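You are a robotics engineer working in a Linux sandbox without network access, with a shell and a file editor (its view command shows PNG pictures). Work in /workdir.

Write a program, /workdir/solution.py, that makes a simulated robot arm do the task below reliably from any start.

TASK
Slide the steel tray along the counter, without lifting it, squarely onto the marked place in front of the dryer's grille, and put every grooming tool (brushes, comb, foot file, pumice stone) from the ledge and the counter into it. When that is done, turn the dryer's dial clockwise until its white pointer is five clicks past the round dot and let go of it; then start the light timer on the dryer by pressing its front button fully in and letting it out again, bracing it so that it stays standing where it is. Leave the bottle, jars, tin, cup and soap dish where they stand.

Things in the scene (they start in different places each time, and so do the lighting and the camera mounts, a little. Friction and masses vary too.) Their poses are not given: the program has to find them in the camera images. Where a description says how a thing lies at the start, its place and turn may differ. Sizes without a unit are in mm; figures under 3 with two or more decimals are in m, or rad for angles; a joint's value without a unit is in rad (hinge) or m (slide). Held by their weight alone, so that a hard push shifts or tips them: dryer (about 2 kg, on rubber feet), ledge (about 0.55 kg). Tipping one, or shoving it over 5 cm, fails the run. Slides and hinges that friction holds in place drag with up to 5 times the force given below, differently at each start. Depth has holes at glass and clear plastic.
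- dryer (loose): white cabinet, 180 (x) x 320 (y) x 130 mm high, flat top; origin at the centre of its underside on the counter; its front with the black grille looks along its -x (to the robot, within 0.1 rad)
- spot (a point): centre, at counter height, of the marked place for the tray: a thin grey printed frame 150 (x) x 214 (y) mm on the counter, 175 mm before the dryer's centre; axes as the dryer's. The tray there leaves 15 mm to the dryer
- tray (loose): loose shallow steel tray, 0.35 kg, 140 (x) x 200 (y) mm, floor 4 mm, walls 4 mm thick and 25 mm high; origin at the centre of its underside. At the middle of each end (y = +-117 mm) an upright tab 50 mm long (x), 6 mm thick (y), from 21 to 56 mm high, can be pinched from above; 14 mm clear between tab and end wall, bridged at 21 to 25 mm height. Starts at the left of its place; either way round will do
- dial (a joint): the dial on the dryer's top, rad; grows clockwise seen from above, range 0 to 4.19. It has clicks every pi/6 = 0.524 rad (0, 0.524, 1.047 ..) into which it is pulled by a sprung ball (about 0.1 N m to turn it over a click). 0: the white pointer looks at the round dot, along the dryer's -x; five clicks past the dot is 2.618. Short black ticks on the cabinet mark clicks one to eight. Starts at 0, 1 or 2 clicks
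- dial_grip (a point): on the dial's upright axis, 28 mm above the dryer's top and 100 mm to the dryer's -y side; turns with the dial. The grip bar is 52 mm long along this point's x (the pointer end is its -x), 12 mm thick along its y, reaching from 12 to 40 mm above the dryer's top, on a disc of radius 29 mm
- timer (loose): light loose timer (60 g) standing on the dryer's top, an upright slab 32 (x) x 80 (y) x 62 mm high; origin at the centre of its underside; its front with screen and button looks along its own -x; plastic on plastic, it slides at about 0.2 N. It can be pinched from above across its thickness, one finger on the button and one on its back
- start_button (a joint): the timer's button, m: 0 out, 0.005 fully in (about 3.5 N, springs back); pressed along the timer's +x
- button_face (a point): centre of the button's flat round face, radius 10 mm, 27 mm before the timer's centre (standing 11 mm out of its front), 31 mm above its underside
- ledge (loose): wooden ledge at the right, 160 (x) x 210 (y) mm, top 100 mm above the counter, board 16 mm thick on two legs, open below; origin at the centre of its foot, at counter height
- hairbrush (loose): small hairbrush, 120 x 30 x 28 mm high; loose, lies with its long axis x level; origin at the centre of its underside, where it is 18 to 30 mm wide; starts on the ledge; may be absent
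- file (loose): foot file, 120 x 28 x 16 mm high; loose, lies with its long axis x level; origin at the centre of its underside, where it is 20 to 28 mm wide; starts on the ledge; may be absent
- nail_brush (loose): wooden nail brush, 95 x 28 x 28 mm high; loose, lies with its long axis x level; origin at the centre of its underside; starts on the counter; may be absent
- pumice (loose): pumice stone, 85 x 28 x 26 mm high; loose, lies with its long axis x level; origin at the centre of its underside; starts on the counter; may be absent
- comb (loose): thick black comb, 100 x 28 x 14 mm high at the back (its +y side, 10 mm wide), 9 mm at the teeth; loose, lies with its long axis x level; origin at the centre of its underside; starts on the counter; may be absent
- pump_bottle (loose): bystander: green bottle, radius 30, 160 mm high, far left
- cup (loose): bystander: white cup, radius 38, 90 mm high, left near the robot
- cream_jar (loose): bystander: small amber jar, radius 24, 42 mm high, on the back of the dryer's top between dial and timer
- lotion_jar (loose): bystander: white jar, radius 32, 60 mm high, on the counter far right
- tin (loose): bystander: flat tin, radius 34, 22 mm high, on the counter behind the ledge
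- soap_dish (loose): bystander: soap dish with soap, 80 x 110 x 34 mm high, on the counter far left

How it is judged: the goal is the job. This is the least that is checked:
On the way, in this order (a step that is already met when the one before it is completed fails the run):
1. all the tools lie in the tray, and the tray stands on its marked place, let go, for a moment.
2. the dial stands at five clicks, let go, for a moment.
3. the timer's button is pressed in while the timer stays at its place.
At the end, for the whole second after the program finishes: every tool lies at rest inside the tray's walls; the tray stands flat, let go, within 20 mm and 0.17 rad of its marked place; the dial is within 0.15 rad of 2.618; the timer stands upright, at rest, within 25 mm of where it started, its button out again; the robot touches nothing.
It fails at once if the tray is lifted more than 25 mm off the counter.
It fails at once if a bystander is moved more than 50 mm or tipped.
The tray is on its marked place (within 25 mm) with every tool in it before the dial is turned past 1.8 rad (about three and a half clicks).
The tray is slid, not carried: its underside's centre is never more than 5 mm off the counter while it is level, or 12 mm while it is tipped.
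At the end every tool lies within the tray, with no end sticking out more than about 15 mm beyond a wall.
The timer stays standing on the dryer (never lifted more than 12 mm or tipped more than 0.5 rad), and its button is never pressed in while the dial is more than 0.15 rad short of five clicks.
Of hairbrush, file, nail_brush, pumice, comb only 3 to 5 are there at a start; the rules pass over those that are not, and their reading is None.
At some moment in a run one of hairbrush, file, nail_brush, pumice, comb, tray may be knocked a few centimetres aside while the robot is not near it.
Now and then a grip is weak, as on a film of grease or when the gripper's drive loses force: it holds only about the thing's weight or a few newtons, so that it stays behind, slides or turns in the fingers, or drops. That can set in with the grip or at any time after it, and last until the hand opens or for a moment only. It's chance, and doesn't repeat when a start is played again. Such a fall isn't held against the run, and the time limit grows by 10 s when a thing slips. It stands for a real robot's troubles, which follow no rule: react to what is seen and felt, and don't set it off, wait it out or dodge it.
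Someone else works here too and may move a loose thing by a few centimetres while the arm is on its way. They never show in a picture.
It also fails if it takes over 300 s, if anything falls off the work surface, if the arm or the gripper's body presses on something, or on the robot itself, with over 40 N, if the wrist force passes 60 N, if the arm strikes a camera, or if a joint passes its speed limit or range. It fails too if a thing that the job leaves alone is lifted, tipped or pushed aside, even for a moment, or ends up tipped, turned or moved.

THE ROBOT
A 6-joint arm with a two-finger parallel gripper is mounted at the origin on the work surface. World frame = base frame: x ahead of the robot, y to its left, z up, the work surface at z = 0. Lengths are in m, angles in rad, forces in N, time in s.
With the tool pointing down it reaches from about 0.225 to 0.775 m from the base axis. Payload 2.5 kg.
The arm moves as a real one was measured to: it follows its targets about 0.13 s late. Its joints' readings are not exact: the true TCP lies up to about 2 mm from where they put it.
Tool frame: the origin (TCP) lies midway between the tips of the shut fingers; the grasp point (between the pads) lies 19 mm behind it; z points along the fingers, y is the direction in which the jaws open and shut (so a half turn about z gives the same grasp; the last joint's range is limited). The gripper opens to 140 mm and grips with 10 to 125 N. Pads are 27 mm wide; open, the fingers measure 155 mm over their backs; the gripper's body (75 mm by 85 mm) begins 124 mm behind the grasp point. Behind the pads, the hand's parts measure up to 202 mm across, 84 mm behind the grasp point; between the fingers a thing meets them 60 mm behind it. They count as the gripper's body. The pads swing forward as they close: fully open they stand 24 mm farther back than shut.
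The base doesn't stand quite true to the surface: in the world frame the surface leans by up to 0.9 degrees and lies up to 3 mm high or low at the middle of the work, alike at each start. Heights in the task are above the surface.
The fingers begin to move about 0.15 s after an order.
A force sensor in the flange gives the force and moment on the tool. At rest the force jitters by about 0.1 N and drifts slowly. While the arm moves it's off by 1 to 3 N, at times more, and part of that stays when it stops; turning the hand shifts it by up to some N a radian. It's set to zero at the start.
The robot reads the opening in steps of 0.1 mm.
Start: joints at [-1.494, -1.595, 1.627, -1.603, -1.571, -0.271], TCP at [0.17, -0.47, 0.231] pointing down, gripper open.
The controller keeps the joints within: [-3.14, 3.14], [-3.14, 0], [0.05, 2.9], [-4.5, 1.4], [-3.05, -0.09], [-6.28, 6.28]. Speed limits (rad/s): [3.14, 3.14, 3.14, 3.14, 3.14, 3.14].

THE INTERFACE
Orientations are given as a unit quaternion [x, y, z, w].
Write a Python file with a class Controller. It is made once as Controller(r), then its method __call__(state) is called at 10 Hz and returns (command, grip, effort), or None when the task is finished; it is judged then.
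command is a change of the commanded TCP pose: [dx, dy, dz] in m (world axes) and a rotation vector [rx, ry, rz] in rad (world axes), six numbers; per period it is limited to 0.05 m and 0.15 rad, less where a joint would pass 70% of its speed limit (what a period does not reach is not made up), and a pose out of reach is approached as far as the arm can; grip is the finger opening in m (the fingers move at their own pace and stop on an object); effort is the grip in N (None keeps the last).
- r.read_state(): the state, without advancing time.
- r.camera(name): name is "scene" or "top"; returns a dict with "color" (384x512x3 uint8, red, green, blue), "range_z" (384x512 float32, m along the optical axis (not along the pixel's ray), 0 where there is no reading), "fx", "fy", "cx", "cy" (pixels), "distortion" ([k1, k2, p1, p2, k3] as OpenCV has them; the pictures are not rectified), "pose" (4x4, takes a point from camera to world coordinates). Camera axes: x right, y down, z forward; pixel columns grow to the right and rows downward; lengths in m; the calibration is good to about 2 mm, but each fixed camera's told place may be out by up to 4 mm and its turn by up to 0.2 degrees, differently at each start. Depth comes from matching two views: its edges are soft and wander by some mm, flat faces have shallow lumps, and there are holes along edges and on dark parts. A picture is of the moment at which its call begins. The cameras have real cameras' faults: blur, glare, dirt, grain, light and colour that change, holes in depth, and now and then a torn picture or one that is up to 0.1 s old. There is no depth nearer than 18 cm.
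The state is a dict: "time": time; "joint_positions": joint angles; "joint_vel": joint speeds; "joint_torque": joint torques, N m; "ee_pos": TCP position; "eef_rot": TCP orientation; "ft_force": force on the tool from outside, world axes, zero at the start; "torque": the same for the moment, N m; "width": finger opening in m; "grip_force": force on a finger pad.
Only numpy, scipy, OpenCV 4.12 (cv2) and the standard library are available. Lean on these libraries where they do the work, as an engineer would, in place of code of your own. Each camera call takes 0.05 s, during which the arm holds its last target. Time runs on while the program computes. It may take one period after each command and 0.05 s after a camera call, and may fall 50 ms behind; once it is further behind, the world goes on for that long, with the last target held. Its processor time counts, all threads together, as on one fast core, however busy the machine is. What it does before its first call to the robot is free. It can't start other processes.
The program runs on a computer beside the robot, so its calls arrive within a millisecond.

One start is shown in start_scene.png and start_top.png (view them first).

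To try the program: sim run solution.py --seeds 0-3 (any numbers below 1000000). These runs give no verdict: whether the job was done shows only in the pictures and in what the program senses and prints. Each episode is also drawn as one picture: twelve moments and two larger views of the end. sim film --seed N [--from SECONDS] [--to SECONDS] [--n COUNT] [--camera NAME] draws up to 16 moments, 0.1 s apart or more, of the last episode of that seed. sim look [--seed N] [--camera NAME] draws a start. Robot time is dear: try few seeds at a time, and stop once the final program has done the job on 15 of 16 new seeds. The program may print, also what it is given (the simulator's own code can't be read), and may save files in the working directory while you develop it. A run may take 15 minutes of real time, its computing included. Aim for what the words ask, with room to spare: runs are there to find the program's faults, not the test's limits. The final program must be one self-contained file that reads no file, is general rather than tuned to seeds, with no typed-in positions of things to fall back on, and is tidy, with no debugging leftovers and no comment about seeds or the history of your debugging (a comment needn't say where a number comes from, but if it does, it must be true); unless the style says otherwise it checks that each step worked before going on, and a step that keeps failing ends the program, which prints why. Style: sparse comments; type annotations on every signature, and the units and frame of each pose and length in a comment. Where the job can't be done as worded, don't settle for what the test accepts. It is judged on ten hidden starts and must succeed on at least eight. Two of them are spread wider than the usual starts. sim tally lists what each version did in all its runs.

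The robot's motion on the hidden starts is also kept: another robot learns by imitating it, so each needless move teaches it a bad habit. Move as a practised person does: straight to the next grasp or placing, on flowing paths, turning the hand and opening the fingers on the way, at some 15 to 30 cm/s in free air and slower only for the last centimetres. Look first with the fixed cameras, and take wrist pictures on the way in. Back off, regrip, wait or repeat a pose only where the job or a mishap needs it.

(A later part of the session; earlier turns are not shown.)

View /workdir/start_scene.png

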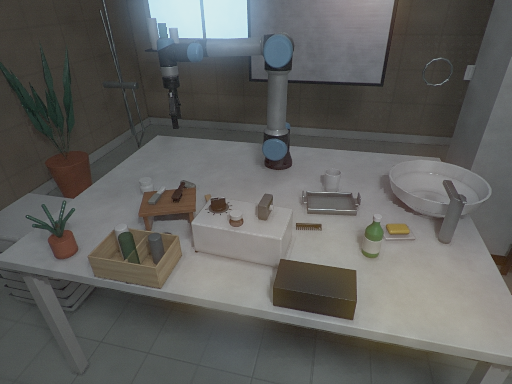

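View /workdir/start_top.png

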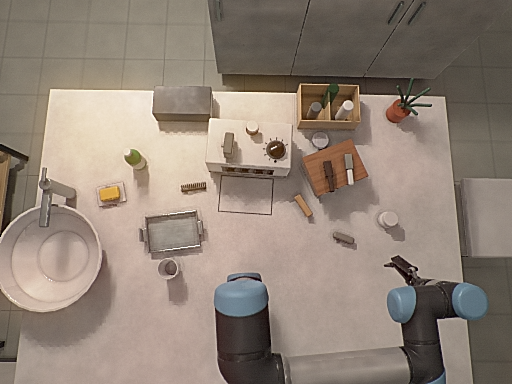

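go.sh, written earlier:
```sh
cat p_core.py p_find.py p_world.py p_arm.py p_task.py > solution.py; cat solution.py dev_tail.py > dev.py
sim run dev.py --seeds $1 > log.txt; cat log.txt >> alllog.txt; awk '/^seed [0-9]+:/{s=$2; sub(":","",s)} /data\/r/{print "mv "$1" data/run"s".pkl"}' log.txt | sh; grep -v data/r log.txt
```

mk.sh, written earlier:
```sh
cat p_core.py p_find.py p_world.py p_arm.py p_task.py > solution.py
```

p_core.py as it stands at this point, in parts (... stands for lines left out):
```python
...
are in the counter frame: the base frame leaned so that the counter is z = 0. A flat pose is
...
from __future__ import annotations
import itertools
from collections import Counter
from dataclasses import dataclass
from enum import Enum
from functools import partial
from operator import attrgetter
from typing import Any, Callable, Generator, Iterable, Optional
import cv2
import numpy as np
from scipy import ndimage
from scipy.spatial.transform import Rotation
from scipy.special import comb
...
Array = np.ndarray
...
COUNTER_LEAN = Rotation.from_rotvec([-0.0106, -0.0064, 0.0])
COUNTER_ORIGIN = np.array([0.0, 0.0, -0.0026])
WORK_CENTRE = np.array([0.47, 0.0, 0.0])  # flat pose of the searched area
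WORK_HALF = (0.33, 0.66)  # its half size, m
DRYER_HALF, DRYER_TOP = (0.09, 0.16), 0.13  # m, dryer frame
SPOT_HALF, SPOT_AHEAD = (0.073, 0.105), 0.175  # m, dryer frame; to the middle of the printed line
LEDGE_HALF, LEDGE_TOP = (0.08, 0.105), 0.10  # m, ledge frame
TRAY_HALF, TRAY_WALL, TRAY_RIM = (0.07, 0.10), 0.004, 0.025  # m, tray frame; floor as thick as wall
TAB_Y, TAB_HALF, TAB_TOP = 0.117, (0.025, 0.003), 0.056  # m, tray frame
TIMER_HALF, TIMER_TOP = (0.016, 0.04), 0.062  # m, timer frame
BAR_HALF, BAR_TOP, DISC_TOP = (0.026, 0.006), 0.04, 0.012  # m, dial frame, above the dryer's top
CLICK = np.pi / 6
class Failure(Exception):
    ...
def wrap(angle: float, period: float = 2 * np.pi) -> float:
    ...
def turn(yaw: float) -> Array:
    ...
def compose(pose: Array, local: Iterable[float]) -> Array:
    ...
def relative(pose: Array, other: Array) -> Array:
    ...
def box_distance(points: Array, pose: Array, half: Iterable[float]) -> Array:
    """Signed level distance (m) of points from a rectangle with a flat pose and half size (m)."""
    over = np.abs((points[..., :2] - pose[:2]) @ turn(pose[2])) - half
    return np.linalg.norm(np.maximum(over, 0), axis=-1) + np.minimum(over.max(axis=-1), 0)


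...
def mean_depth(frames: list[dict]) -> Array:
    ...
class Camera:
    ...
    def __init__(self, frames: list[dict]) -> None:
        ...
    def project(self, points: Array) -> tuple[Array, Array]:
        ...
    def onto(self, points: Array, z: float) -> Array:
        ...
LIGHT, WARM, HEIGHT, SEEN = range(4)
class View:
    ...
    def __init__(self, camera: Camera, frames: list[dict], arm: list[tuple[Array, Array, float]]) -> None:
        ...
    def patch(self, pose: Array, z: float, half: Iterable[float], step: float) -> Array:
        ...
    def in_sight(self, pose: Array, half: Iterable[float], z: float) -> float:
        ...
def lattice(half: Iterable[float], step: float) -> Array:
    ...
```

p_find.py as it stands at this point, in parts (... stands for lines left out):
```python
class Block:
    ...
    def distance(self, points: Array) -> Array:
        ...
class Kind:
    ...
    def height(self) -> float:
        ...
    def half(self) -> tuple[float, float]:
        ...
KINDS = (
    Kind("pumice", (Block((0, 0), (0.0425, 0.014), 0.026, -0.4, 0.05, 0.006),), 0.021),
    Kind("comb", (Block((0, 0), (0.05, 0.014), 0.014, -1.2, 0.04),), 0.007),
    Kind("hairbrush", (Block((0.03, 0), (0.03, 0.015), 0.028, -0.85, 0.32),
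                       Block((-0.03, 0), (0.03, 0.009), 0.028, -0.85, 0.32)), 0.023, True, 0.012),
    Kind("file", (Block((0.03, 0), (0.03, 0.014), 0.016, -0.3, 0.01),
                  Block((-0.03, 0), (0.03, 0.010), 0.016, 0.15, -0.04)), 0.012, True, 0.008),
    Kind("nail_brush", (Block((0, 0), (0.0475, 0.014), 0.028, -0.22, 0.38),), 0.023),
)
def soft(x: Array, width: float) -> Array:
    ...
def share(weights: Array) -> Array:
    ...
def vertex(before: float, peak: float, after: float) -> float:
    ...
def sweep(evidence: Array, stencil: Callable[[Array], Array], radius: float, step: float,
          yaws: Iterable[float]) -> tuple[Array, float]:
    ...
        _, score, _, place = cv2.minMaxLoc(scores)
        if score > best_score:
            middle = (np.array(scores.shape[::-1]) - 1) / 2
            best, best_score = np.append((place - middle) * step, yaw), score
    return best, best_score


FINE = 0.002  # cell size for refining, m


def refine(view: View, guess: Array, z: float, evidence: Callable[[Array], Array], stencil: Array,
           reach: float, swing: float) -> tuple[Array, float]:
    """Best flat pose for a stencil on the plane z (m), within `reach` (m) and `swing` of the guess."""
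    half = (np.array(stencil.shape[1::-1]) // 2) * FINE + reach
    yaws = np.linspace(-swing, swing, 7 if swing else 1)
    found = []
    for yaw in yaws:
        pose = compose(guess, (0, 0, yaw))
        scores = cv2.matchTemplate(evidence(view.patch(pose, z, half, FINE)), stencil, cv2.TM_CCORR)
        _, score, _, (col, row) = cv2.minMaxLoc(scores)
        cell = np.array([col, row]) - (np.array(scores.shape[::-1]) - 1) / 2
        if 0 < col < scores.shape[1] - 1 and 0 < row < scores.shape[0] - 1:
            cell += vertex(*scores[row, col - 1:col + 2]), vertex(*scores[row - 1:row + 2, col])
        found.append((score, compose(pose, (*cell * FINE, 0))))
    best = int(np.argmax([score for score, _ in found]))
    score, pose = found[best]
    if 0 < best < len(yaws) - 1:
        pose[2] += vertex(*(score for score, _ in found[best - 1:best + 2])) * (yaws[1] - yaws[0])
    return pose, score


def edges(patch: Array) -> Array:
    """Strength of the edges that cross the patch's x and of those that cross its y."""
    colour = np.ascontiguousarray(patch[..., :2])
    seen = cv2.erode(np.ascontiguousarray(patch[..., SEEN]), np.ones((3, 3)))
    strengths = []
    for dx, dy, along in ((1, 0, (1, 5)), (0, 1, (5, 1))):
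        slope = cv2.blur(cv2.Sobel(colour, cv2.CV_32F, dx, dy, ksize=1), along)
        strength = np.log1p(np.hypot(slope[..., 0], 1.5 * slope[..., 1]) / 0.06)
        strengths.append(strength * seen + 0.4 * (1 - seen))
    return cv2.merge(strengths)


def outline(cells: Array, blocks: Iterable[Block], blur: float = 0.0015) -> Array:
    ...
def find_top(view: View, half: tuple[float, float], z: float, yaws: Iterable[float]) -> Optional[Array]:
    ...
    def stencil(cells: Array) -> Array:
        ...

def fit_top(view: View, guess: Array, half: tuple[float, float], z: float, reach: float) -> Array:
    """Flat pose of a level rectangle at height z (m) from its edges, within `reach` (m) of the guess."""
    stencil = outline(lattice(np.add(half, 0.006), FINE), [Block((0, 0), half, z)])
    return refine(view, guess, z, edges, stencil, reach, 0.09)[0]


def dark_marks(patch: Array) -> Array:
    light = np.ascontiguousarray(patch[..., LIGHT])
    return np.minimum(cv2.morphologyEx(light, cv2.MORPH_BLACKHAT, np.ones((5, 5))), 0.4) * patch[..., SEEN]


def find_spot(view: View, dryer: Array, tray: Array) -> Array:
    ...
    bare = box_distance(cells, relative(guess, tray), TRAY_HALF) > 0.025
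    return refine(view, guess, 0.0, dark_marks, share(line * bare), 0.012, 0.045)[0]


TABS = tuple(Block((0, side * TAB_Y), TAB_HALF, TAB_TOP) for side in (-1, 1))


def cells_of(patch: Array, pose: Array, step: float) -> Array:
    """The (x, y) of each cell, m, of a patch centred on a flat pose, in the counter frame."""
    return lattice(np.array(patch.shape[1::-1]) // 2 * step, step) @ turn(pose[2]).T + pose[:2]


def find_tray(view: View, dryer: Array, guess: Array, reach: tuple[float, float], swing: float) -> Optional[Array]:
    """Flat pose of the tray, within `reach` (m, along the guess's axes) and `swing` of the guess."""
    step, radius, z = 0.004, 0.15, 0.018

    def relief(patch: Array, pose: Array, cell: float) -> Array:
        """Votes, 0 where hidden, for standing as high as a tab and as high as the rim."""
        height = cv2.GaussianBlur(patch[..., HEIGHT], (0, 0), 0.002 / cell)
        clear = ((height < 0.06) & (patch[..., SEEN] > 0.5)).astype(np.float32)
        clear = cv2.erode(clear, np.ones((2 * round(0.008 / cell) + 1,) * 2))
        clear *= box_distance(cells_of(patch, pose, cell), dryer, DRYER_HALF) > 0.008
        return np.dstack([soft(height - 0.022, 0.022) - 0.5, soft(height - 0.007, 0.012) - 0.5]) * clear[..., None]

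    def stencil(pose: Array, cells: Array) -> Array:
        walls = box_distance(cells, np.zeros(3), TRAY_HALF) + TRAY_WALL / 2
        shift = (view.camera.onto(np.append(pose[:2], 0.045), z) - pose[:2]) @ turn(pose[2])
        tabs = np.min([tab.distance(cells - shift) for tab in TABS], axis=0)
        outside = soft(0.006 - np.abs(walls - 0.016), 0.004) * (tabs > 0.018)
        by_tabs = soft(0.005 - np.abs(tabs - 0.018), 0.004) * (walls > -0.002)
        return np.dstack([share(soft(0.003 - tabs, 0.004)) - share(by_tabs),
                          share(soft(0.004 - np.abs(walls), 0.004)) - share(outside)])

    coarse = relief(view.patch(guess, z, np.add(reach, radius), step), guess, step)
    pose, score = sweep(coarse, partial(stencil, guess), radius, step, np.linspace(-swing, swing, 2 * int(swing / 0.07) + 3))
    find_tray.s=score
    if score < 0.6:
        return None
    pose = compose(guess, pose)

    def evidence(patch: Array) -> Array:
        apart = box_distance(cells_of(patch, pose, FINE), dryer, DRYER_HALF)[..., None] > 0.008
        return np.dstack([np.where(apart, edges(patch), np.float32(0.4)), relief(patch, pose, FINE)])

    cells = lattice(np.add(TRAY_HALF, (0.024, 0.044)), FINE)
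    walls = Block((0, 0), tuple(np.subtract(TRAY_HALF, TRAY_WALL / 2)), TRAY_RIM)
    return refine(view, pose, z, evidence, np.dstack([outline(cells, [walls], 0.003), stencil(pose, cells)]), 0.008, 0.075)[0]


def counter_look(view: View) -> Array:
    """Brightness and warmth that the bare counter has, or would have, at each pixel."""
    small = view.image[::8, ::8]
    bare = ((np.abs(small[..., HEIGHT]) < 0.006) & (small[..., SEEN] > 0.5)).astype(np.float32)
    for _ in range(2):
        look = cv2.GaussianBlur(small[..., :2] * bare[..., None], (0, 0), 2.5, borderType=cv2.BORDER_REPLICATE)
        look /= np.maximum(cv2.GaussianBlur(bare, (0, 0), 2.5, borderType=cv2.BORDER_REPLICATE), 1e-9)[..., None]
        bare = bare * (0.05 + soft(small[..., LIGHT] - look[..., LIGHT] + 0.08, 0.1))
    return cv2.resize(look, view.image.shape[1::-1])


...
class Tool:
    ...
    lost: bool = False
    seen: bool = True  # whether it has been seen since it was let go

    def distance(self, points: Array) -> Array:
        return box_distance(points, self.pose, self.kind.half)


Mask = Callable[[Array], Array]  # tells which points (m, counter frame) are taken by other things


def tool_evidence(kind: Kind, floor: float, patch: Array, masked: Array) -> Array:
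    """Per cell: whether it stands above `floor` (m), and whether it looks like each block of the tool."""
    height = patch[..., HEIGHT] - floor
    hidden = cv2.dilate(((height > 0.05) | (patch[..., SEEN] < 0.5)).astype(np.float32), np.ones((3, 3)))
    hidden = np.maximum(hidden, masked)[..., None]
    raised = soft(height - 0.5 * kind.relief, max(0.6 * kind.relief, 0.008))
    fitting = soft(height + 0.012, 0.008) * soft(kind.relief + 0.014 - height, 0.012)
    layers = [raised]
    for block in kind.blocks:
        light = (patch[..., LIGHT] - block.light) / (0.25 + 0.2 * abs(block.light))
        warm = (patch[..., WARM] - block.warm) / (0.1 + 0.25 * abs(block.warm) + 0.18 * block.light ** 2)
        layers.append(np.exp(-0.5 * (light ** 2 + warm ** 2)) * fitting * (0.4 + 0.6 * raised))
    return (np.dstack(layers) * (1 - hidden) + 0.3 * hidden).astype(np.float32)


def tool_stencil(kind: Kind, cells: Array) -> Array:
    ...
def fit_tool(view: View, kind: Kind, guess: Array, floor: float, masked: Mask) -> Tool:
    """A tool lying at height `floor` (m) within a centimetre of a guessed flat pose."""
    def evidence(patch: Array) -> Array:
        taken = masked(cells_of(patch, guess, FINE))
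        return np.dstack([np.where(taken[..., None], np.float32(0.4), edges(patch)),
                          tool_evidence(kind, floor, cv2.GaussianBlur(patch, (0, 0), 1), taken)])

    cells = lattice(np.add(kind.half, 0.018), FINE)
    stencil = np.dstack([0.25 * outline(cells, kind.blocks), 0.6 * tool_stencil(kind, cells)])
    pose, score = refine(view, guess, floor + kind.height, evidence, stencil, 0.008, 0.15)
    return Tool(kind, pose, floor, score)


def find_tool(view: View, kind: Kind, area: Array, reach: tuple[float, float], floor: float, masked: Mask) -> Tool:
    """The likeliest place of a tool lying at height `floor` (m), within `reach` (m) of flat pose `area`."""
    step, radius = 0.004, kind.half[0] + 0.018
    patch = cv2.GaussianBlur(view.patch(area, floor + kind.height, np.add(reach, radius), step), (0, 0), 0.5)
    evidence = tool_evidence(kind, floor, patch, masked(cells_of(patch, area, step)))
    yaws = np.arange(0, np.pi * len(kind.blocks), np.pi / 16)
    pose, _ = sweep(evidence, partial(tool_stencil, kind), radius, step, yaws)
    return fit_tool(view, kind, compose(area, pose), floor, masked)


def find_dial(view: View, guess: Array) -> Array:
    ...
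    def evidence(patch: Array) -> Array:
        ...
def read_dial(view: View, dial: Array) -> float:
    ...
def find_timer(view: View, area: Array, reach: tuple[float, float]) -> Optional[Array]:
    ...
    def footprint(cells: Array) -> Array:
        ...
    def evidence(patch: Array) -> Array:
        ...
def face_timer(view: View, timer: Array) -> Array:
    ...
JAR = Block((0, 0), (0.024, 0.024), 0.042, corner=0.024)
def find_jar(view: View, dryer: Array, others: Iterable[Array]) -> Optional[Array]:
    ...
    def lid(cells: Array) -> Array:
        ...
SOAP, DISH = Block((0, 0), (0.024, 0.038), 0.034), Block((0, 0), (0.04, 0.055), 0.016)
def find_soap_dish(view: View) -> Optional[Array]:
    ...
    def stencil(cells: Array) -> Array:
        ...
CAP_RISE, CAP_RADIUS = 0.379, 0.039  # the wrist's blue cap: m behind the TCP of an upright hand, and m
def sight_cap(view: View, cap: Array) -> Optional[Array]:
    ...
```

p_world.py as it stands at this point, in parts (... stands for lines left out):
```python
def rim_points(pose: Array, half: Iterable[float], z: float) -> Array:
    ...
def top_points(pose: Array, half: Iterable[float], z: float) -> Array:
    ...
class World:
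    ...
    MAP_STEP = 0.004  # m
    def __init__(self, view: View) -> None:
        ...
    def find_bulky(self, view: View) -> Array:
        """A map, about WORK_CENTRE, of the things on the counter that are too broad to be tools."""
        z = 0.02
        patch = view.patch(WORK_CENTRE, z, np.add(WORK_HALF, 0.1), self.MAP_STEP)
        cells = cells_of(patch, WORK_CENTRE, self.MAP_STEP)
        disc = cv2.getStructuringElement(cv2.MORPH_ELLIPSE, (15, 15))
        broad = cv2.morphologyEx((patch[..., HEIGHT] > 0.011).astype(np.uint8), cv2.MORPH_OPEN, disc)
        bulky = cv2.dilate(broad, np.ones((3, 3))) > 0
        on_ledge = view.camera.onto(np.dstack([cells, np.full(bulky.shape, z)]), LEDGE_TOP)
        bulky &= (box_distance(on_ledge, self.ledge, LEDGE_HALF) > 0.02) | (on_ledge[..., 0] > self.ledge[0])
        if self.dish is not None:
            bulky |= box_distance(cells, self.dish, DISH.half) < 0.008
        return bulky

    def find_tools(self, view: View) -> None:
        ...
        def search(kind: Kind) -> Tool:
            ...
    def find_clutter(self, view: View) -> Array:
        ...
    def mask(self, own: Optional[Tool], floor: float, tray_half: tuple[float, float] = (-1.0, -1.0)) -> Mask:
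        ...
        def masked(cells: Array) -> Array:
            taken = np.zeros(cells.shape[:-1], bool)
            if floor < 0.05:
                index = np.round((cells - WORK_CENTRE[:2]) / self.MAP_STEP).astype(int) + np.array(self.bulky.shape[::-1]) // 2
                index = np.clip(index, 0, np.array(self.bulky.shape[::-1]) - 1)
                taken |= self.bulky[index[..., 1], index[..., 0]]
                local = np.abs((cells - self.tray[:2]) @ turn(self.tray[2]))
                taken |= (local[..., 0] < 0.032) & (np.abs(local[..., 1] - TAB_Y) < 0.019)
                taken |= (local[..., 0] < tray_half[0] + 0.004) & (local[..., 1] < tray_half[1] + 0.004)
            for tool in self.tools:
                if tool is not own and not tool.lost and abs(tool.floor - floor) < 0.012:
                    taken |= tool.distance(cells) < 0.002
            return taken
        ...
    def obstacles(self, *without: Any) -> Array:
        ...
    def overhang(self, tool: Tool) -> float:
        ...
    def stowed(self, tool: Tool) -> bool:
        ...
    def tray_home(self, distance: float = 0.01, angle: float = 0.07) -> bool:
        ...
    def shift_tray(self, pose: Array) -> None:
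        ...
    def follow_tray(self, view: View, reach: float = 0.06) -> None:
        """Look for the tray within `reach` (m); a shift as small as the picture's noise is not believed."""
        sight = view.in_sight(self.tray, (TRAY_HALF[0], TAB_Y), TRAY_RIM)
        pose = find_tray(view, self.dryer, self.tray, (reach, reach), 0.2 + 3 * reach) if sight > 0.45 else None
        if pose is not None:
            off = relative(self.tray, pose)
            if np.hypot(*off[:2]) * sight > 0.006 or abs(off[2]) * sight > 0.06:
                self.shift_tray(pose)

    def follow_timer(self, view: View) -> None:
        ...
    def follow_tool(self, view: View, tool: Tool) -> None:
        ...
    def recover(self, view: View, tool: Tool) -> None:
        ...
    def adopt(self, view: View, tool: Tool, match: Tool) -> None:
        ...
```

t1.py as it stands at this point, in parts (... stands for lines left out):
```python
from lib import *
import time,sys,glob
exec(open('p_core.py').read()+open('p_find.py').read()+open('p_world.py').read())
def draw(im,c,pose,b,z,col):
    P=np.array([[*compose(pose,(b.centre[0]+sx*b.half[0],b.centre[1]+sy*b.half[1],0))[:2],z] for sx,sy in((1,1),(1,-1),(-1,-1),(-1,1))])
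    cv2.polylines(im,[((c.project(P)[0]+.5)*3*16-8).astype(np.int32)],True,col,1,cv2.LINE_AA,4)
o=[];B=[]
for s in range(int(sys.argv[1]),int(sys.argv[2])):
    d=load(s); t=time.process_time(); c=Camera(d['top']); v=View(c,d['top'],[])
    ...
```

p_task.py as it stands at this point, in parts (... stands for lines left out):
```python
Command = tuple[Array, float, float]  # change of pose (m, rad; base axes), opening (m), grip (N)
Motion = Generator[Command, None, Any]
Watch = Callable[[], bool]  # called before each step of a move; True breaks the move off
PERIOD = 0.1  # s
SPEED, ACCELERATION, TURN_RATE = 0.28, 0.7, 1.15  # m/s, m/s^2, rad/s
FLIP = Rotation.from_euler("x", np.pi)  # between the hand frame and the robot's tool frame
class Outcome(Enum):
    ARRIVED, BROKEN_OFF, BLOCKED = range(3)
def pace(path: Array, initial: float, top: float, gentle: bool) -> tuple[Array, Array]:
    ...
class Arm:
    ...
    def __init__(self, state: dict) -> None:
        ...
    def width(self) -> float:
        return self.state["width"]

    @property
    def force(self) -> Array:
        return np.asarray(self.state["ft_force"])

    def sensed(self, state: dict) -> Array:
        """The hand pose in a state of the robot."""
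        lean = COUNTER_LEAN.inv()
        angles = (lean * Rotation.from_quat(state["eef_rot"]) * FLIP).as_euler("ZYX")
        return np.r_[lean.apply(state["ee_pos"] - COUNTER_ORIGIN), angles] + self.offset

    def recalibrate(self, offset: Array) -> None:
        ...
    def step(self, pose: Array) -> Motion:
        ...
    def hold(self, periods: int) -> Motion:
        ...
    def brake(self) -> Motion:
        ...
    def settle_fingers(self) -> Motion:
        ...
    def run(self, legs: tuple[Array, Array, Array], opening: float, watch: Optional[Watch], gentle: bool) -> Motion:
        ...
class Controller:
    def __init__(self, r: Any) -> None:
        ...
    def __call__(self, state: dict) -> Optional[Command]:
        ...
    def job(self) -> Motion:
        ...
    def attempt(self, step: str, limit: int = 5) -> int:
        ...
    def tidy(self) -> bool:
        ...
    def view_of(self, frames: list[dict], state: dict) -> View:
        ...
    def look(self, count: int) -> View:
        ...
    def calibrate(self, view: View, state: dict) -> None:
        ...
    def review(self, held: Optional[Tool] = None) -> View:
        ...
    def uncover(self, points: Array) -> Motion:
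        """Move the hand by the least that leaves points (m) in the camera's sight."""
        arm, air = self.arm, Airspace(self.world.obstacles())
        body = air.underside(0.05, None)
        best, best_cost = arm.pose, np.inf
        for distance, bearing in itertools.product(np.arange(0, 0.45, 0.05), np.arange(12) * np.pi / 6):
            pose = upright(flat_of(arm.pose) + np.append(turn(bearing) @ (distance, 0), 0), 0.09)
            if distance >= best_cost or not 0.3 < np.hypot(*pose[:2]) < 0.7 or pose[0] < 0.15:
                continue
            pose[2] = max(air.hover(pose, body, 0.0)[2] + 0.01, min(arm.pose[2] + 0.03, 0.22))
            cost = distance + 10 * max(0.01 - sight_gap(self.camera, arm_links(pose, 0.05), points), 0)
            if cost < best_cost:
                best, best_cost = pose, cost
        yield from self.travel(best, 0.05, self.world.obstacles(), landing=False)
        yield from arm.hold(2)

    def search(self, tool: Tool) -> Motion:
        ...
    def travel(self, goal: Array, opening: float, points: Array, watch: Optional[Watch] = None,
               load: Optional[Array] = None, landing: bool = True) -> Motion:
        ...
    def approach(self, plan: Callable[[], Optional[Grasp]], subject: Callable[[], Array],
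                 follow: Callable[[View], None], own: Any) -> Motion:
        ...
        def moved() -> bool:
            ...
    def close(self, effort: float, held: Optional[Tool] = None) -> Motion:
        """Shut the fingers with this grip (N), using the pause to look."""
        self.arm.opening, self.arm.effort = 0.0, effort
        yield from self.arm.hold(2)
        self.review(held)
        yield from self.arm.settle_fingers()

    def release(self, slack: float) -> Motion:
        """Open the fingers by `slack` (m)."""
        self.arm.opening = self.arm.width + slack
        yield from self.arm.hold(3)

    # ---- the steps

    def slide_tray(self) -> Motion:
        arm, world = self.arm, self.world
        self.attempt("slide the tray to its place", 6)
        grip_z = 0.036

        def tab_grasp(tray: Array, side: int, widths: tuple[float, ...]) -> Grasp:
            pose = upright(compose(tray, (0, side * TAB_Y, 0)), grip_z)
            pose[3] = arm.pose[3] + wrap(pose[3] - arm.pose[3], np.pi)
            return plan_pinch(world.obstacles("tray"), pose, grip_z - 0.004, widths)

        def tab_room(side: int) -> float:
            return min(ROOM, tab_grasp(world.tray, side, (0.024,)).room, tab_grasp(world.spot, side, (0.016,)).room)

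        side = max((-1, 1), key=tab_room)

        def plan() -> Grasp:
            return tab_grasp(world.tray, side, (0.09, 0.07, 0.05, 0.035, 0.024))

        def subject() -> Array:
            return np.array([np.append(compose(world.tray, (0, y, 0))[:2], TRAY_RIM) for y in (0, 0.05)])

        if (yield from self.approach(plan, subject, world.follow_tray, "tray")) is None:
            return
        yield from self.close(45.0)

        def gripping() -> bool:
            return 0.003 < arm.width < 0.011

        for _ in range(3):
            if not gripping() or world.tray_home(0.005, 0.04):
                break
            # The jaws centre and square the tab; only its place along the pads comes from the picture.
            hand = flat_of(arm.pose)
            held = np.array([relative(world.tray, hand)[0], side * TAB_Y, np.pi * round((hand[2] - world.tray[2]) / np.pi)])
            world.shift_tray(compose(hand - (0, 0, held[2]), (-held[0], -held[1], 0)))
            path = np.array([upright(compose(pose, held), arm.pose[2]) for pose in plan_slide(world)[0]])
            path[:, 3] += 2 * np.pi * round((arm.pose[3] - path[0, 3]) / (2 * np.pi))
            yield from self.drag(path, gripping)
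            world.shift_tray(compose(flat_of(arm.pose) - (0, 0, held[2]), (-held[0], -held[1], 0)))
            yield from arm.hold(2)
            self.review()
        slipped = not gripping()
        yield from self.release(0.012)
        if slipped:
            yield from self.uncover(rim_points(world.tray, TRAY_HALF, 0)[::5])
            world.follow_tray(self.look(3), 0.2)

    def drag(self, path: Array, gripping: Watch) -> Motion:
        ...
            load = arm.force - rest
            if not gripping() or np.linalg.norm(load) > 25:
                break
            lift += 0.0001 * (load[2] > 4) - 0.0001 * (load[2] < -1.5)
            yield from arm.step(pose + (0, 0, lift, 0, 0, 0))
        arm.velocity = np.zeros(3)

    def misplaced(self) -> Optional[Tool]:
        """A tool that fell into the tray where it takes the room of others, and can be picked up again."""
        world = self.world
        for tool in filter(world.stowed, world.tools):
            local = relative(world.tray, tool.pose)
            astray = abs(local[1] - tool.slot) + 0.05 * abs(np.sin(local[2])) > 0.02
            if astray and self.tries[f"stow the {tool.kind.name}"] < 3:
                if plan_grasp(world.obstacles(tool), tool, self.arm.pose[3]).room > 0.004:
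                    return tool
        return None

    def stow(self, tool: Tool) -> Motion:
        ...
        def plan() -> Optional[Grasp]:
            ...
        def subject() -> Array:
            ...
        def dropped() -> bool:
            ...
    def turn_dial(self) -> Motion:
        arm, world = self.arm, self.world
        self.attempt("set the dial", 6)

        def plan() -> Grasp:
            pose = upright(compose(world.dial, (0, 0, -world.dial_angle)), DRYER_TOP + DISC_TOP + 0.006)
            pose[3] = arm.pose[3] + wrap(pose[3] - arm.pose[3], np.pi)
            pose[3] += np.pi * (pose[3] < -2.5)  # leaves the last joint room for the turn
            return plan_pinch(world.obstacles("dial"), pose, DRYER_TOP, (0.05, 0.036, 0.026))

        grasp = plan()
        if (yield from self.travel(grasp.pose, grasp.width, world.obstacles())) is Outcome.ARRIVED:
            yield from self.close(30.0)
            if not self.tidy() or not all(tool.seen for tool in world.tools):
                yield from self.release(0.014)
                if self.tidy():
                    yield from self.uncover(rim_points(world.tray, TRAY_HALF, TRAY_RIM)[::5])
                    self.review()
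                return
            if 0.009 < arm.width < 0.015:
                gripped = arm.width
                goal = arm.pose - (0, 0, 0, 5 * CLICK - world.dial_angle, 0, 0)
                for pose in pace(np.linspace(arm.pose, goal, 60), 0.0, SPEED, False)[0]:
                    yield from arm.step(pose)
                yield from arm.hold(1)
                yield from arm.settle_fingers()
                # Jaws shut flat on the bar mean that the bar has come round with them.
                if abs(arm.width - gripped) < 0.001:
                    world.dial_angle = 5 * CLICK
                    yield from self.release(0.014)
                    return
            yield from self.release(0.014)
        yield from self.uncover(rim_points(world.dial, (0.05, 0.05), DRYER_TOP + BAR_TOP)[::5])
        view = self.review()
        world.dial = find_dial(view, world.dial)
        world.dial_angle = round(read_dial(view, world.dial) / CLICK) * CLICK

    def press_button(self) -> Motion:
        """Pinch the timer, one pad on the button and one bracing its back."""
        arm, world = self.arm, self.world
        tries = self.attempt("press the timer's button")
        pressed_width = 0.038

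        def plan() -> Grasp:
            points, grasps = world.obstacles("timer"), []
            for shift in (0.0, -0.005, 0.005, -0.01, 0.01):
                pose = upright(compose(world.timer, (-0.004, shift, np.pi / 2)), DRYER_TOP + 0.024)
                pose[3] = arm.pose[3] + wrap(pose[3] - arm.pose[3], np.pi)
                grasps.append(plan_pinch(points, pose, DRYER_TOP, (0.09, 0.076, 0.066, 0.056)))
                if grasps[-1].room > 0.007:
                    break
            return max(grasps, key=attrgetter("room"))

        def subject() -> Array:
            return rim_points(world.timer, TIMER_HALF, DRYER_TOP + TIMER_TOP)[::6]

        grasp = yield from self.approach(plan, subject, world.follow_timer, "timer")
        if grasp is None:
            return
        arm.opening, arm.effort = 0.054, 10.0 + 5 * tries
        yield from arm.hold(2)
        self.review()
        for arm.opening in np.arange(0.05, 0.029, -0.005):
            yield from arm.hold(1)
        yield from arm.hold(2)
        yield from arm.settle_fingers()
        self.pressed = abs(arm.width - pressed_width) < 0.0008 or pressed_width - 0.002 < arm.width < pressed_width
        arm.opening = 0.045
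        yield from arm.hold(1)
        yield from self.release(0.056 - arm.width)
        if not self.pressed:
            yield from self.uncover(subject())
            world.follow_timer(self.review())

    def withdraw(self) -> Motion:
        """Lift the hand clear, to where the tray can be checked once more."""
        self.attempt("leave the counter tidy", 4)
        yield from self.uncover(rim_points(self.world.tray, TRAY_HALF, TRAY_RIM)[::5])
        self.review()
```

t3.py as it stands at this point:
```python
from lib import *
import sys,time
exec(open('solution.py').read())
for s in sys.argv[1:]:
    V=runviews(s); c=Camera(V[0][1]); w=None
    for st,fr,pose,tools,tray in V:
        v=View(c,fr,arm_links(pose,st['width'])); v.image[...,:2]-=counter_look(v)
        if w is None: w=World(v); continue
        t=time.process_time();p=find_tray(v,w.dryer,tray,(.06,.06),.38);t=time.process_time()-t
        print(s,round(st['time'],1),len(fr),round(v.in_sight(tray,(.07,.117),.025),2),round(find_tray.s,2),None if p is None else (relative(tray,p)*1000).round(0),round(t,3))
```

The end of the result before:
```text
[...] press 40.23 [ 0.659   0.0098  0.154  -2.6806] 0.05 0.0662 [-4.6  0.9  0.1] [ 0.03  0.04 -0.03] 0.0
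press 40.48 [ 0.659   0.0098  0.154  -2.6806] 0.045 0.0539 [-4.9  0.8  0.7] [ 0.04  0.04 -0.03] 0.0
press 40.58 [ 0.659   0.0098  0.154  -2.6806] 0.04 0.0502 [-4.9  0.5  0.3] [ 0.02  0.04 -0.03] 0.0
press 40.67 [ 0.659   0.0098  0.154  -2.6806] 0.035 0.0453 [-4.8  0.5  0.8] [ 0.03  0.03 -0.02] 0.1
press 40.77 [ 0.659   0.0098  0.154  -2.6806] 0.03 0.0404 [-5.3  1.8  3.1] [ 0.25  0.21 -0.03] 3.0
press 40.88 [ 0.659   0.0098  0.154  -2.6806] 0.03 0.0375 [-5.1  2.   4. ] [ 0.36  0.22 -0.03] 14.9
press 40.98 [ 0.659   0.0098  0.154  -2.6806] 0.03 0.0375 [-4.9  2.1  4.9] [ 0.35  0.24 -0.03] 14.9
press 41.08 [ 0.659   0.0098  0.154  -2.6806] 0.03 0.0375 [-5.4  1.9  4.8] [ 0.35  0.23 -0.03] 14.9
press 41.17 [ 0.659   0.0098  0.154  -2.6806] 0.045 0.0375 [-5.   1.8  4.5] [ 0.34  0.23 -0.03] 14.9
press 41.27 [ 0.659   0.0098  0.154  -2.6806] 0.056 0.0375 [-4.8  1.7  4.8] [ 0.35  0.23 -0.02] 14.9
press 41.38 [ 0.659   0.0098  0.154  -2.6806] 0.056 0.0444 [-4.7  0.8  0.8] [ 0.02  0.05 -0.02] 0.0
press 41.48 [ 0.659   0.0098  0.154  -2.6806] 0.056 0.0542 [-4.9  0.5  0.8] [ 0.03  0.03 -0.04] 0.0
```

```bash
cd /workdir; python3 - <<'E'
def sub(s,a,b):
    assert a in s,a
    return s.replace(a,b)
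s=open('p_core.py').read()
s=sub(s,'''    over = np.abs((points[..., :2] - pose[:2]) @ turn(pose[2])) - half
    return np.linalg.norm(np.maximum(over, 0), axis=-1) + np.minimum(over.max(axis=-1), 0)
''','''    x, y, cos, sin = points[..., 0] - pose[0], points[..., 1] - pose[1], np.cos(pose[2]), np.sin(pose[2])
    half_x, half_y = half
    over_x, over_y = np.abs(x * cos + y * sin) - half_x, np.abs(y * cos - x * sin) - half_y
    outside = np.sqrt(np.maximum(over_x, 0) ** 2 + np.maximum(over_y, 0) ** 2)
    return outside + np.minimum(np.maximum(over_x, over_y), 0)
''')
open('p_core.py','w').write(s)
s=open('p_find.py').read()
a=s.index('def cells_of');b=s.index('def find_tray');cells=s[a:b];s=s[:a]+s[b:]
s=sub(s,"Mask = Callable[[Array], Array]  # tells which points (m, counter frame) are taken by other things\n\n\n","")
s=sub(s,'''FINE = 0.002  # cell size for refining, m

''','''FINE = 0.002  # cell size for refining, m
Mask = Callable[[Array], Array]  # tells which points (m, counter frame) are taken by other things


'''+cells[:-1])
s=sub(s,"reach: float, swing: float) -> tuple[Array, float]:","reach: float, swing: float, masked: Optional[Mask] = None) -> tuple[Array, float]:")
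s=sub(s,'''    found = []
''','''    free = True if masked is None else ~masked(cells_of(view.patch(guess, z, half, FINE), guess, FINE))
    found = []
''')
s=sub(s,'''        scores = cv2.matchTemplate(evidence(view.patch(pose, z, half, FINE)), stencil, cv2.TM_CCORR)
''','''        patch = view.patch(pose, z, half, FINE)
        patch[..., SEEN] *= free
        scores = cv2.matchTemplate(evidence(patch), stencil, cv2.TM_CCORR)
''')
a=s.index('def find_tray');b=s.index('def counter_look')
s=s[:a]+'''def find_tray(view: View, dryer: Array, guess: Array, reach: tuple[float, float], swing: float,
              least_score: float = 0.6) -> Optional[Array]:
    """Flat pose of the tray, within `reach` (m, along the guess's axes) and `swing` of the guess."""
    step, radius, z = 0.004, 0.148, 0.018

    def by_dryer(cells: Array) -> Array:
        return box_distance(cells, dryer, DRYER_HALF) < 0.008

    def relief(patch: Array, cell: float) -> Array:
        """Votes, 0 where hidden, for standing as high as a tab and as high as the rim."""
        height = cv2.GaussianBlur(patch[..., HEIGHT], (0, 0), 0.002 / cell)
        clear = cv2.erode((height < 0.06).astype(np.float32), np.ones((2 * round(0.008 / cell) + 1,) * 2))
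        clear *= patch[..., SEEN]
        return cv2.merge([(soft(height - 0.022, 0.022) - 0.5) * clear, (soft(height - 0.007, 0.012) - 0.5) * clear])

    def stencil(pose: Array, cells: Array) -> Array:
        walls = box_distance(cells, np.zeros(3), TRAY_HALF) + TRAY_WALL / 2
        shift = (view.camera.onto(np.append(pose[:2], 0.045), z) - pose[:2]) @ turn(pose[2])
        tabs = TABS[1].distance(np.abs(cells - shift))
        outside = soft(0.006 - np.abs(walls - 0.016), 0.004) * (tabs > 0.018)
        by_tabs = soft(0.005 - np.abs(tabs - 0.018), 0.004) * (walls > -0.002)
        return cv2.merge([share(soft(0.003 - tabs, 0.004)) - share(by_tabs),
                          share(soft(0.004 - np.abs(walls), 0.004)) - share(outside)])

    def evidence(patch: Array) -> Array:
        return np.dstack([edges(patch), relief(patch, FINE)])

    coarse = view.patch(guess, z, np.add(reach, radius), step)
    coarse[..., SEEN] *= ~by_dryer(cells_of(coarse, guess, step))
    yaws = np.linspace(-swing, swing, 2 * int(swing / 0.1) + 3)
    pose, score = sweep(relief(coarse, step), partial(stencil, guess), radius, step, yaws)
    find_tray.s=score
    if score < least_score:
        return None
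    pose = compose(guess, pose)
    cells = lattice(np.add(TRAY_HALF, (0.022, 0.042)), FINE)
    walls = Block((0, 0), tuple(np.subtract(TRAY_HALF, TRAY_WALL / 2)), TRAY_RIM)
    fine = np.dstack([2.5 * outline(cells, [walls], 0.003), stencil(pose, cells)])
    return refine(view, pose, z, evidence, fine, 0.008, 0.09, by_dryer)[0]


'''+s[b:]
s=sub(s,"patch: Array, masked: Array) -> Array:","patch: Array) -> Array:")
s=sub(s,'''np.ones((3, 3)))
    hidden = np.maximum(hidden, masked)[..., None]
''','''np.ones((3, 3)))
''')
s=sub(s,"return (np.dstack(layers) * (1 - hidden) + 0.3 * hidden).astype(np.float32)","return cv2.merge([layer * (1 - hidden) + 0.3 * hidden for layer in layers])")
s=sub(s,'''        taken = masked(cells_of(patch, guess, FINE))
        return np.dstack([np.where(taken[..., None], np.float32(0.4), edges(patch)),
                          tool_evidence(kind, floor, cv2.GaussianBlur(patch, (0, 0), 1), taken)])
''','''        return np.dstack([edges(patch), tool_evidence(kind, floor, cv2.GaussianBlur(patch, (0, 0), 1))])
''')
s=sub(s,"evidence, stencil, 0.008, 0.15)","evidence, stencil, 0.008, 0.15, masked)")
s=sub(s,'''    evidence = tool_evidence(kind, floor, patch, masked(cells_of(patch, area, step)))
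''','''    patch[..., SEEN] *= ~masked(cells_of(patch, area, step))
''')
s=sub(s,"sweep(evidence, partial(tool_stencil","sweep(tool_evidence(kind, floor, patch), partial(tool_stencil")
open('p_find.py','w').write(s)
s=open('p_world.py').read()
s=sub(s,"tool.distance(cells) < 0.002","tool.distance(cells) < 0.001")
s=sub(s,'''        pose = find_tray(view, self.dryer, self.tray, (reach, reach), 0.2 + 3 * reach) if sight > 0.45 else None
        if pose is not None:
            off = relative(self.tray, pose)
            if np.hypot(*off[:2]) * sight > 0.006 or abs(off[2]) * sight > 0.06:
''','''        if sight < 0.33:
            return
        pose = find_tray(view, self.dryer, self.tray, (reach, reach), 0.2 + 3 * reach, 0.3 + 0.3 * sight)
        if pose is not None:
            off = relative(self.tray, pose)
            if np.hypot(*off[:2]) * np.sqrt(sight) > 0.008 or abs(off[2]) * sight > 0.06:
''')
open('p_world.py','w').write(s)
s=open('p_task.py').read()
a=s.index("        yield from self.close(45.0)");b=s.index("    def misplaced")
s=s[:a]+'''        unloaded = arm.force
        yield from self.close(35.0)

        def gripping() -> bool:
            return 0.002 < arm.width < 0.011

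        if gripping():
            # The jaws centre and square the tab; only its place along the pads comes from the picture.
            hand = flat_of(arm.pose)
            held = np.array([relative(world.tray, hand)[0], side * TAB_Y, np.pi * round((hand[2] - world.tray[2]) / np.pi)])
            world.shift_tray(compose(hand - (0, 0, held[2]), (-held[0], -held[1], 0)))
            path = np.array([upright(compose(pose, held), arm.pose[2]) for pose in plan_slide(world)[0]])
            path[:, 3] += 2 * np.pi * round((arm.pose[3] - path[0, 3]) / (2 * np.pi))
            yield from self.drag(path, unloaded, gripping)
            world.shift_tray(compose(flat_of(arm.pose) - (0, 0, held[2]), (-held[0], -held[1], 0)))
        slipped = not gripping()
        yield from self.release(0.014, look=not slipped)
        if slipped:
            yield from self.uncover(rim_points(world.tray, (0.1, 0.15), 0)[::5])
            world.follow_tray(self.look(3), 0.2)

    def drag(self, path: Array, unloaded: Array, gripping: Watch) -> Motion:
        """Slide the held tray along hand poses, neither pressing it down hard nor taking its weight."""
        arm, lift = self.arm, 0.0
        for pose in pace(path, 0.0, 0.17, True)[0]:
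            load = arm.force - unloaded
            if not gripping() or np.linalg.norm(load) > 25:
                break
            lift += 0.0001 * (load[2] > 5) - 0.0001 * (load[2] < -1.5)
            yield from arm.step(pose + (0, 0, lift, 0, 0, 0))
        yield from arm.hold(1)

'''+s[b:]
s=sub(s,'''    def release(self, slack: float) -> Motion:
        """Open the fingers by `slack` (m)."""
        self.arm.opening = self.arm.width + slack
        yield from self.arm.hold(3)
''','''    def release(self, slack: float, look: bool = False) -> Motion:
        """Open the fingers by `slack` (m), using the pause to look if so told."""
        self.arm.opening = self.arm.width + slack
        yield from self.arm.hold(1 if look else 3)
        if look:
            self.review()
''')
a=s.index("        if (yield from self.travel(grasp.pose, grasp.width, world.obstacles())) is");b=s.index("        yield from self.uncover(rim_points(world.dial")
s=s[:a]+'''        if (yield from self.travel(grasp.pose, grasp.width, world.obstacles())) is Outcome.ARRIVED:
            unloaded = arm.moment
            yield from self.close(30.0)
            if not self.tidy() or not all(tool.seen for tool in world.tools):
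                yield from self.release(0.014)
                if self.tidy():
                    yield from self.uncover(rim_points(world.tray, TRAY_HALF, TRAY_RIM)[::5])
                    self.review()
                return
            # Jaws that are shut flat on the bar before and after the turn have brought it round with them.
            if flat_on_bar():
                yield from self.twist(5 * CLICK - world.dial_angle, unloaded)
                if flat_on_bar():
                    world.dial_angle = 5 * CLICK
                    yield from self.release(0.014)
                    return
            yield from self.release(0.014)
'''+s[b:]
s=sub(s,'''        grasp = plan()
        if (yield from self.travel''','''        def flat_on_bar() -> bool:
            return 0.008 < arm.width < 0.0128

        grasp = plan()
        if (yield from self.travel''')
s=sub(s,'''    def press_button(''','''    def twist(self, angle: float, unloaded: Array) -> Motion:
        """Turn the hand clockwise, yielding to side loads so that it finds the dial's axis."""
        arm, drift = self.arm, np.zeros(6)
        for pose in pace(np.linspace(arm.pose, arm.pose - (0, 0, 0, angle, 0, 0), 60), 0.0, SPEED, False)[0]:
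            moment = arm.moment - unloaded
            side_load = np.array([-moment[1], moment[0]]) / (HAND - WRIST_LINK)
            drift[:2] += np.clip(3e-5 * side_load, -0.0005, 0.0005)
            yield from arm.step(pose + drift)
        yield from arm.hold(2)

    def press_button(''')
s=sub(s,'''    def sensed(''','''    @property
    def moment(self) -> Array:
        return np.asarray(self.state["torque"])

    def sensed(''')
s=sub(s,"abs(arm.width - pressed_width) < 0.0008 or pressed_width - 0.002 < arm.width < pressed_width","-0.003 < arm.width - pressed_width < 0.0002")
s=sub(s,'''        yield from arm.hold(2)
        self.review()
        for arm.opening in np.arange(0.05, 0.029, -0.005):''','''        yield from arm.hold(2)
        for arm.opening in np.arange(0.05, 0.029, -0.005):''')
s=sub(s,'''"""Lift the hand clear, to where the tray can be checked once more."""''','''"""Lift the hand clear and check the tray once more."""''')
s=sub(s,"rim_points(self.world.tray, TRAY_HALF, TRAY_RIM)[::5])\n        self.review()","rim_points(compose(self.world.tray, (0, 0.09, 0)), (0.06, 0.03), TRAY_RIM)[::5])\n        self.review()")
open('p_task.py','w').write(s)
E
sed -i 's/(.06,.06),.38)/(.06,.06),.38,.3)/' t3.py; sh mk.sh; python3 t3.py 0 1 | awk '{printf "%s | ",$0; if(NR%3==0)print ""}'; echo; sh go.sh 2-5
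```

```text
0 1.0 1 1.0 1.22 [ -0.  -1. -10.] 0.059 | 0 1.9 1 1.0 1.27 [ -0.  -1. -13.] 0.059 | 0 2.9 1 1.0 1.28 [ -0.  -2. -10.] 0.058 | 
0 3.8 1 0.95 0.95 [ 0.  0. -9.] 0.059 | 0 4.1 1 0.71 0.69 [-0.  0.  8.] 0.058 | 0 4.3 1 0.49 0.72 [-0. -1.  7.] 0.06 | 
0 5.2 3 0.42 0.65 [ 0. -0.  6.] 0.058 | 0 8.3 3 0.65 0.6 [-2. -2. 14.] 0.06 | 0 10.9 3 1.0 1.09 [ -6.  -4. -15.] 0.06 | 
0 13.8 1 0.28 0.58 [-2. -2. -4.] 0.058 | 0 14.8 1 0.48 0.57 [ -8.  -3. -41.] 0.058 | 0 15.2 1 0.99 0.79 [ -8.  -4. -11.] 0.06 | 
0 16.9 3 1.0 1.18 [ -6.  -4. -18.] 0.058 | 0 22.7 3 1.0 1.19 [ -5.  -4. -16.] 0.059 | 0 25.2 1 0.43 0.57 [-1. -3. -2.] 0.058 | 
0 26.1 1 0.6 0.58 [ -8.  -3. -38.] 0.059 | 0 27.6 3 1.0 1.1 [ -5.  -2. -12.] 0.059 | 0 30.7 1 0.14 0.35 [ 3. -4. 10.] 0.06 | 
0 31.6 1 0.01 0.27 None 0.018 | 0 33.2 3 0.79 0.72 [-6. -2. -7.] 0.06 | 0 38.3 3 1.0 1.18 [-6. -4. -8.] 0.058 | 
0 42.0 1 1.0 1.15 [-6. -3. -5.] 0.06 | 0 42.8 1 1.0 1.07 [-6. -3. -9.] 0.061 | 0 43.0 1 0.9 0.68 [-6. -3. -8.] 0.06 | 
0 44.5 3 0.36 0.53 [-12.  -7. -90.] 0.06 | 0 47.4 3 0.99 0.82 [ -5.  -4. -19.] 0.06 | 1 1.3 1 1.0 1.22 [-0.  1.  3.] 0.059 | 
1 2.2 1 1.0 1.19 [0. 1. 8.] 0.059 | 1 3.2 1 1.0 1.15 [-0.  1.  7.] 0.06 | 1 4.1 1 0.88 0.82 [-0.  1. 13.] 0.062 | 
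1 4.4 1 0.65 0.71 [-1.  1.  3.] 0.06 | 1 5.2 3 0.55 0.66 [-1.  0.  2.] 0.062 | 1 8.0 3 0.69 0.53 [3. 3. 3.] 0.062 | 
1 10.4 3 1.0 1.09 [ 3. -0.  6.] 0.061 | 1 13.1 1 0.28 0.63 [  2.   0. -10.] 0.06 | 1 13.3 1 0.27 0.6 [  1.  -0. -10.] 0.061 | 
1 13.6 1 0.24 0.52 [  3.  -0. -12.] 0.058 | 1 14.4 1 0.87 0.74 [ 3.  0. -1.] 0.059 | 1 16.1 3 1.0 1.09 [ 3. -0.  5.] 0.06 | 
1 19.4 1 0.47 0.42 [  2.   2. -19.] 0.061 | 1 20.4 1 0.75 0.44 [3. 1. 7.] 0.06 | 1 20.6 1 0.99 0.81 [3. 0. 5.] 0.061 | 
1 22.2 3 1.0 1.2 [ 3. -0.  4.] 0.06 | 1 25.8 1 0.22 0.56 [  3.   4. -22.] 0.06 | 1 26.7 1 0.13 0.25 None 0.018 | 
1 27.1 1 0.11 0.45 [ 3. -3. 37.] 0.06 | 1 28.8 3 0.94 0.82 [ 3. -0.  3.] 0.06 | 1 34.8 3 1.0 1.22 [ 3.  0. -8.] 0.059 | 
1 38.0 1 1.0 1.06 [ 3.  0. -6.] 0.061 | 1 38.9 1 0.95 0.79 [ 4.  1. -8.] 0.062 | 1 40.2 3 0.41 0.56 [ 16. -42. 195.] 0.061 | 
1 43.2 3 1.0 1.08 [ 3. -0.  2.] 0.061 | 
seed 2: ran (51.87 s, 1.12 s of it while the program computed)
  peaks (forces smoothed over 0.04 s; joint_speed as a share of its limit): {'wrist_N': 4.72, 'joint_speed': 0.38}; upsets: ['tray was moved 19 mm at 4.2 s']
  printed:
    0.0 slide_tray 
       5.1 TRAY d=[18. -7. -5.] off=[  -9.  289. -165.]
       5.1 nail_brush MOVED d=[ 5. -0. 14.] 0.99->0.88 floor 0.000
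       8.0 nail_brush MOVED d=[-5. -1. 40.] 0.88->0.98 floor 0.000
    8.0 stow comb
    15.0 stow file
       17.5 comb placed d=[ -2.  -2. -42.] 0.70->0.81 floor 0.004
    20.5 stow pumice
       23.7 file placed d=[-0.  1.  7.] 0.70->0.89 floor 0.004
    27.0 stow hairbrush
       29.6 pumice placed d=[-1. -0. 14.] 0.70->0.86 floor 0.004
    32.9 stow nail_brush
       36.1 comb MOVED d=[ -0.   3. 117.] 0.80->0.68 floor 0.004
       36.1 hairbrush placed d=[-2. -1. -8.] 0.70->0.82 floor 0.004
    39.5 turn_dial 
       41.9 nail_brush placed d=[ 1. -1. 37.] 0.70->1.08 floor 0.004
    45.2 press_button 
    49.3 uncover 
    Done.
    cap [[0.9, -1.0], [1.8, -0.3], [0.9, 0.1], [1.0, -0.4], [1.5, -0.2], [0.8, 0.4], [1.9, -1.2], [3.1, 0.0], [2.4, -0.7], [3.7, 0.0]]
    end [-0. -0.  0.] [('p', -2, -68, 2), ('c', -2, -33, 3), ('h', -1, -1, -1), ('f', -1, 35, 0), ('n', 1, 68, 1)]
seed 3: ran (50.29 s, 1.89 s of it while the program computed)
  peaks (forces smoothed over 0.04 s; joint_speed as a share of its limit): {'wrist_N': 5.81, 'joint_speed': 0.27}; upsets: ['tray was moved 25 mm at 3.2 s', 'tray knocked at 38.0 s']
  printed:
    0.0 slide_tray 
       3.7 TRAY d=[-14.  21.  -6.] off=[-50. 220. -50.]
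       3.7 BROKEN_OFF at [0.458 0.049 0.089] w 0.0900 F [-0.4  0.5 -0.2]
    7.2 stow comb
    13.9 stow file
       16.4 comb placed d=[ 1.  0. 27.] 0.70->0.74 floor 0.004
       17.3 BROKEN_OFF at [ 0.529 -0.335  0.14 ] w 0.0004 F [-0.5 -2.1 -1.9]
    17.3 search file
    17.3 uncover 
       18.5 file LOST d=[0. 0. 0.] 0.95->0.95 floor 0.100
    18.5 stow file
    23.8 stow pumice
       26.7 file placed d=[-4.  2. 40.] 0.70->0.83 floor 0.004
    30.2 stow hairbrush
       31.6 hairbrush MOVED d=[ -5.   1. -23.] 0.76->0.63 floor 0.100
       31.6 BROKEN_OFF at [ 0.519 -0.297  0.161] w 0.1000 F [-0.8  1.4 -0.5]
       33.0 pumice placed d=[  2.  -1. -77.] 0.70->0.86 floor 0.004
    36.6 stow nail_brush
       39.1 TRAY d=[-13.  39.  10.] off=[-13.  39.  10.]
       39.1 pumice MOVED d=[-1.  6. 34.] 0.86->0.89 floor 0.004
       39.1 comb MOVED d=[-0.  4. 65.] 0.63->0.63 floor 0.004
       39.1 hairbrush placed d=[ 6.  8. 20.] 0.70->0.81 floor 0.004
       39.1 file MOVED d=[ 4. -8. 22.] 0.83->0.78 floor 0.004
    42.4 slide_tray 
       44.5 hairbrush MOVED d=[ -0.  -0. -96.] 0.81->0.68 floor 0.004
       44.5 nail_brush placed d=[ 1.  1. -4.] 0.70->1.04 floor 0.004
    45.9 turn_dial 
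       48.2 comb MOVED d=[  29.   -7. -499.] 0.63->0.52 floor 0.004
       48.2 hairbrush MOVED d=[-5.  3. 92.] 0.67->0.70 floor 0.004
    49.0 stow comb
    Stopped: there is no room for the fingers beside the comb.
    cap [[1.1, -0.1], [2.9, 2.5], [1.6, 1.2], [1.4, 1.8], [2.2, 0.8], [2.2, 0.5], [2.2, 0.4], [1.5, 2.3], [1.7, 1.6], [1.8, 1.5], [3.7, -0.5]]
    end [-0.  0.  0.] [('p', 0, -74, 175), ('c', -30, -35, 160), ('h', -2, -6, -178), ('f', 0, 29, 2), ('n', -2, 72, 1)]
seed 4: ran (38.4 s, 1.05 s of it while the program computed)
  peaks (forces smoothed over 0.04 s; joint_speed as a share of its limit): {'wrist_N': 4.73, 'joint_speed': 0.35}
  printed:
    0.0 slide_tray 
    7.5 stow pumice
    14.2 stow hairbrush
       16.8 pumice placed d=[ -4.  -1. -18.] 0.70->0.76 floor 0.004
    20.0 stow nail_brush
       23.0 hairbrush placed d=[-1. -1.  1.] 0.70->0.97 floor 0.004
    26.7 turn_dial 
       29.0 nail_brush placed d=[-2.  1.  3.] 0.70->0.98 floor 0.004
    32.2 press_button 
    36.0 uncover 
    Done.
    cap [[-2.3, 1.5], [-3.2, -1.5], [-3.1, 0.9], [-3.4, 1.5], [-3.9, 0.9], [-3.1, 1.9], [-3.9, -1.4], [-3.1, -1.4]]
    end [ 0. -0.  0.] [('p', -5, -53, -1), ('h', -1, -1, 0), ('n', 2, 51, -179)]
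seed 5: ran (42.61 s, 1.16 s of it while the program computed)
  peaks (forces smoothed over 0.04 s; joint_speed as a share of its limit): {'wrist_N': 6.54, 'joint_speed': 0.35}
  printed:
    0.0 slide_tray 
    7.9 stow comb
    12.5 stow file
       15.2 comb placed d=[-1.  2. 16.] 0.70->0.73 floor 0.004
    18.5 stow pumice
       21.1 file placed d=[ 1. -1. 10.] 0.70->0.87 floor 0.004
    24.5 stow hairbrush
       27.3 pumice placed d=[ 4. -0. 19.] 0.70->0.83 floor 0.004
    31.0 turn_dial 
       33.3 hairbrush placed d=[-3.  2. 18.] 0.70->0.88 floor 0.004
    36.6 press_button 
    40.1 uncover 
    Done.
    cap [[-0.3, 1.2], [0.3, -1.0], [-1.1, 0.5], [-1.2, 1.8], [-0.9, 0.4], [2.1, -1.0], [-1.0, 0.2], [-0.6, -0.8], [0.5, 0.5]]
    end [-0. -0.  0.] [('p', 4, -66, 3), ('c', 1, -20, -179), ('h', 3, 20, -178), ('f', 1, 65, 0)]
seed 2 drawn, picture: /workdir/pics/film_32_2.png
seed 3 drawn, picture: /workdir/pics/film_32_3.png
seed 4 drawn, picture: /workdir/pics/film_32_4.png
seed 5 drawn, picture: /workdir/pics/film_32_5.png
4 run
```

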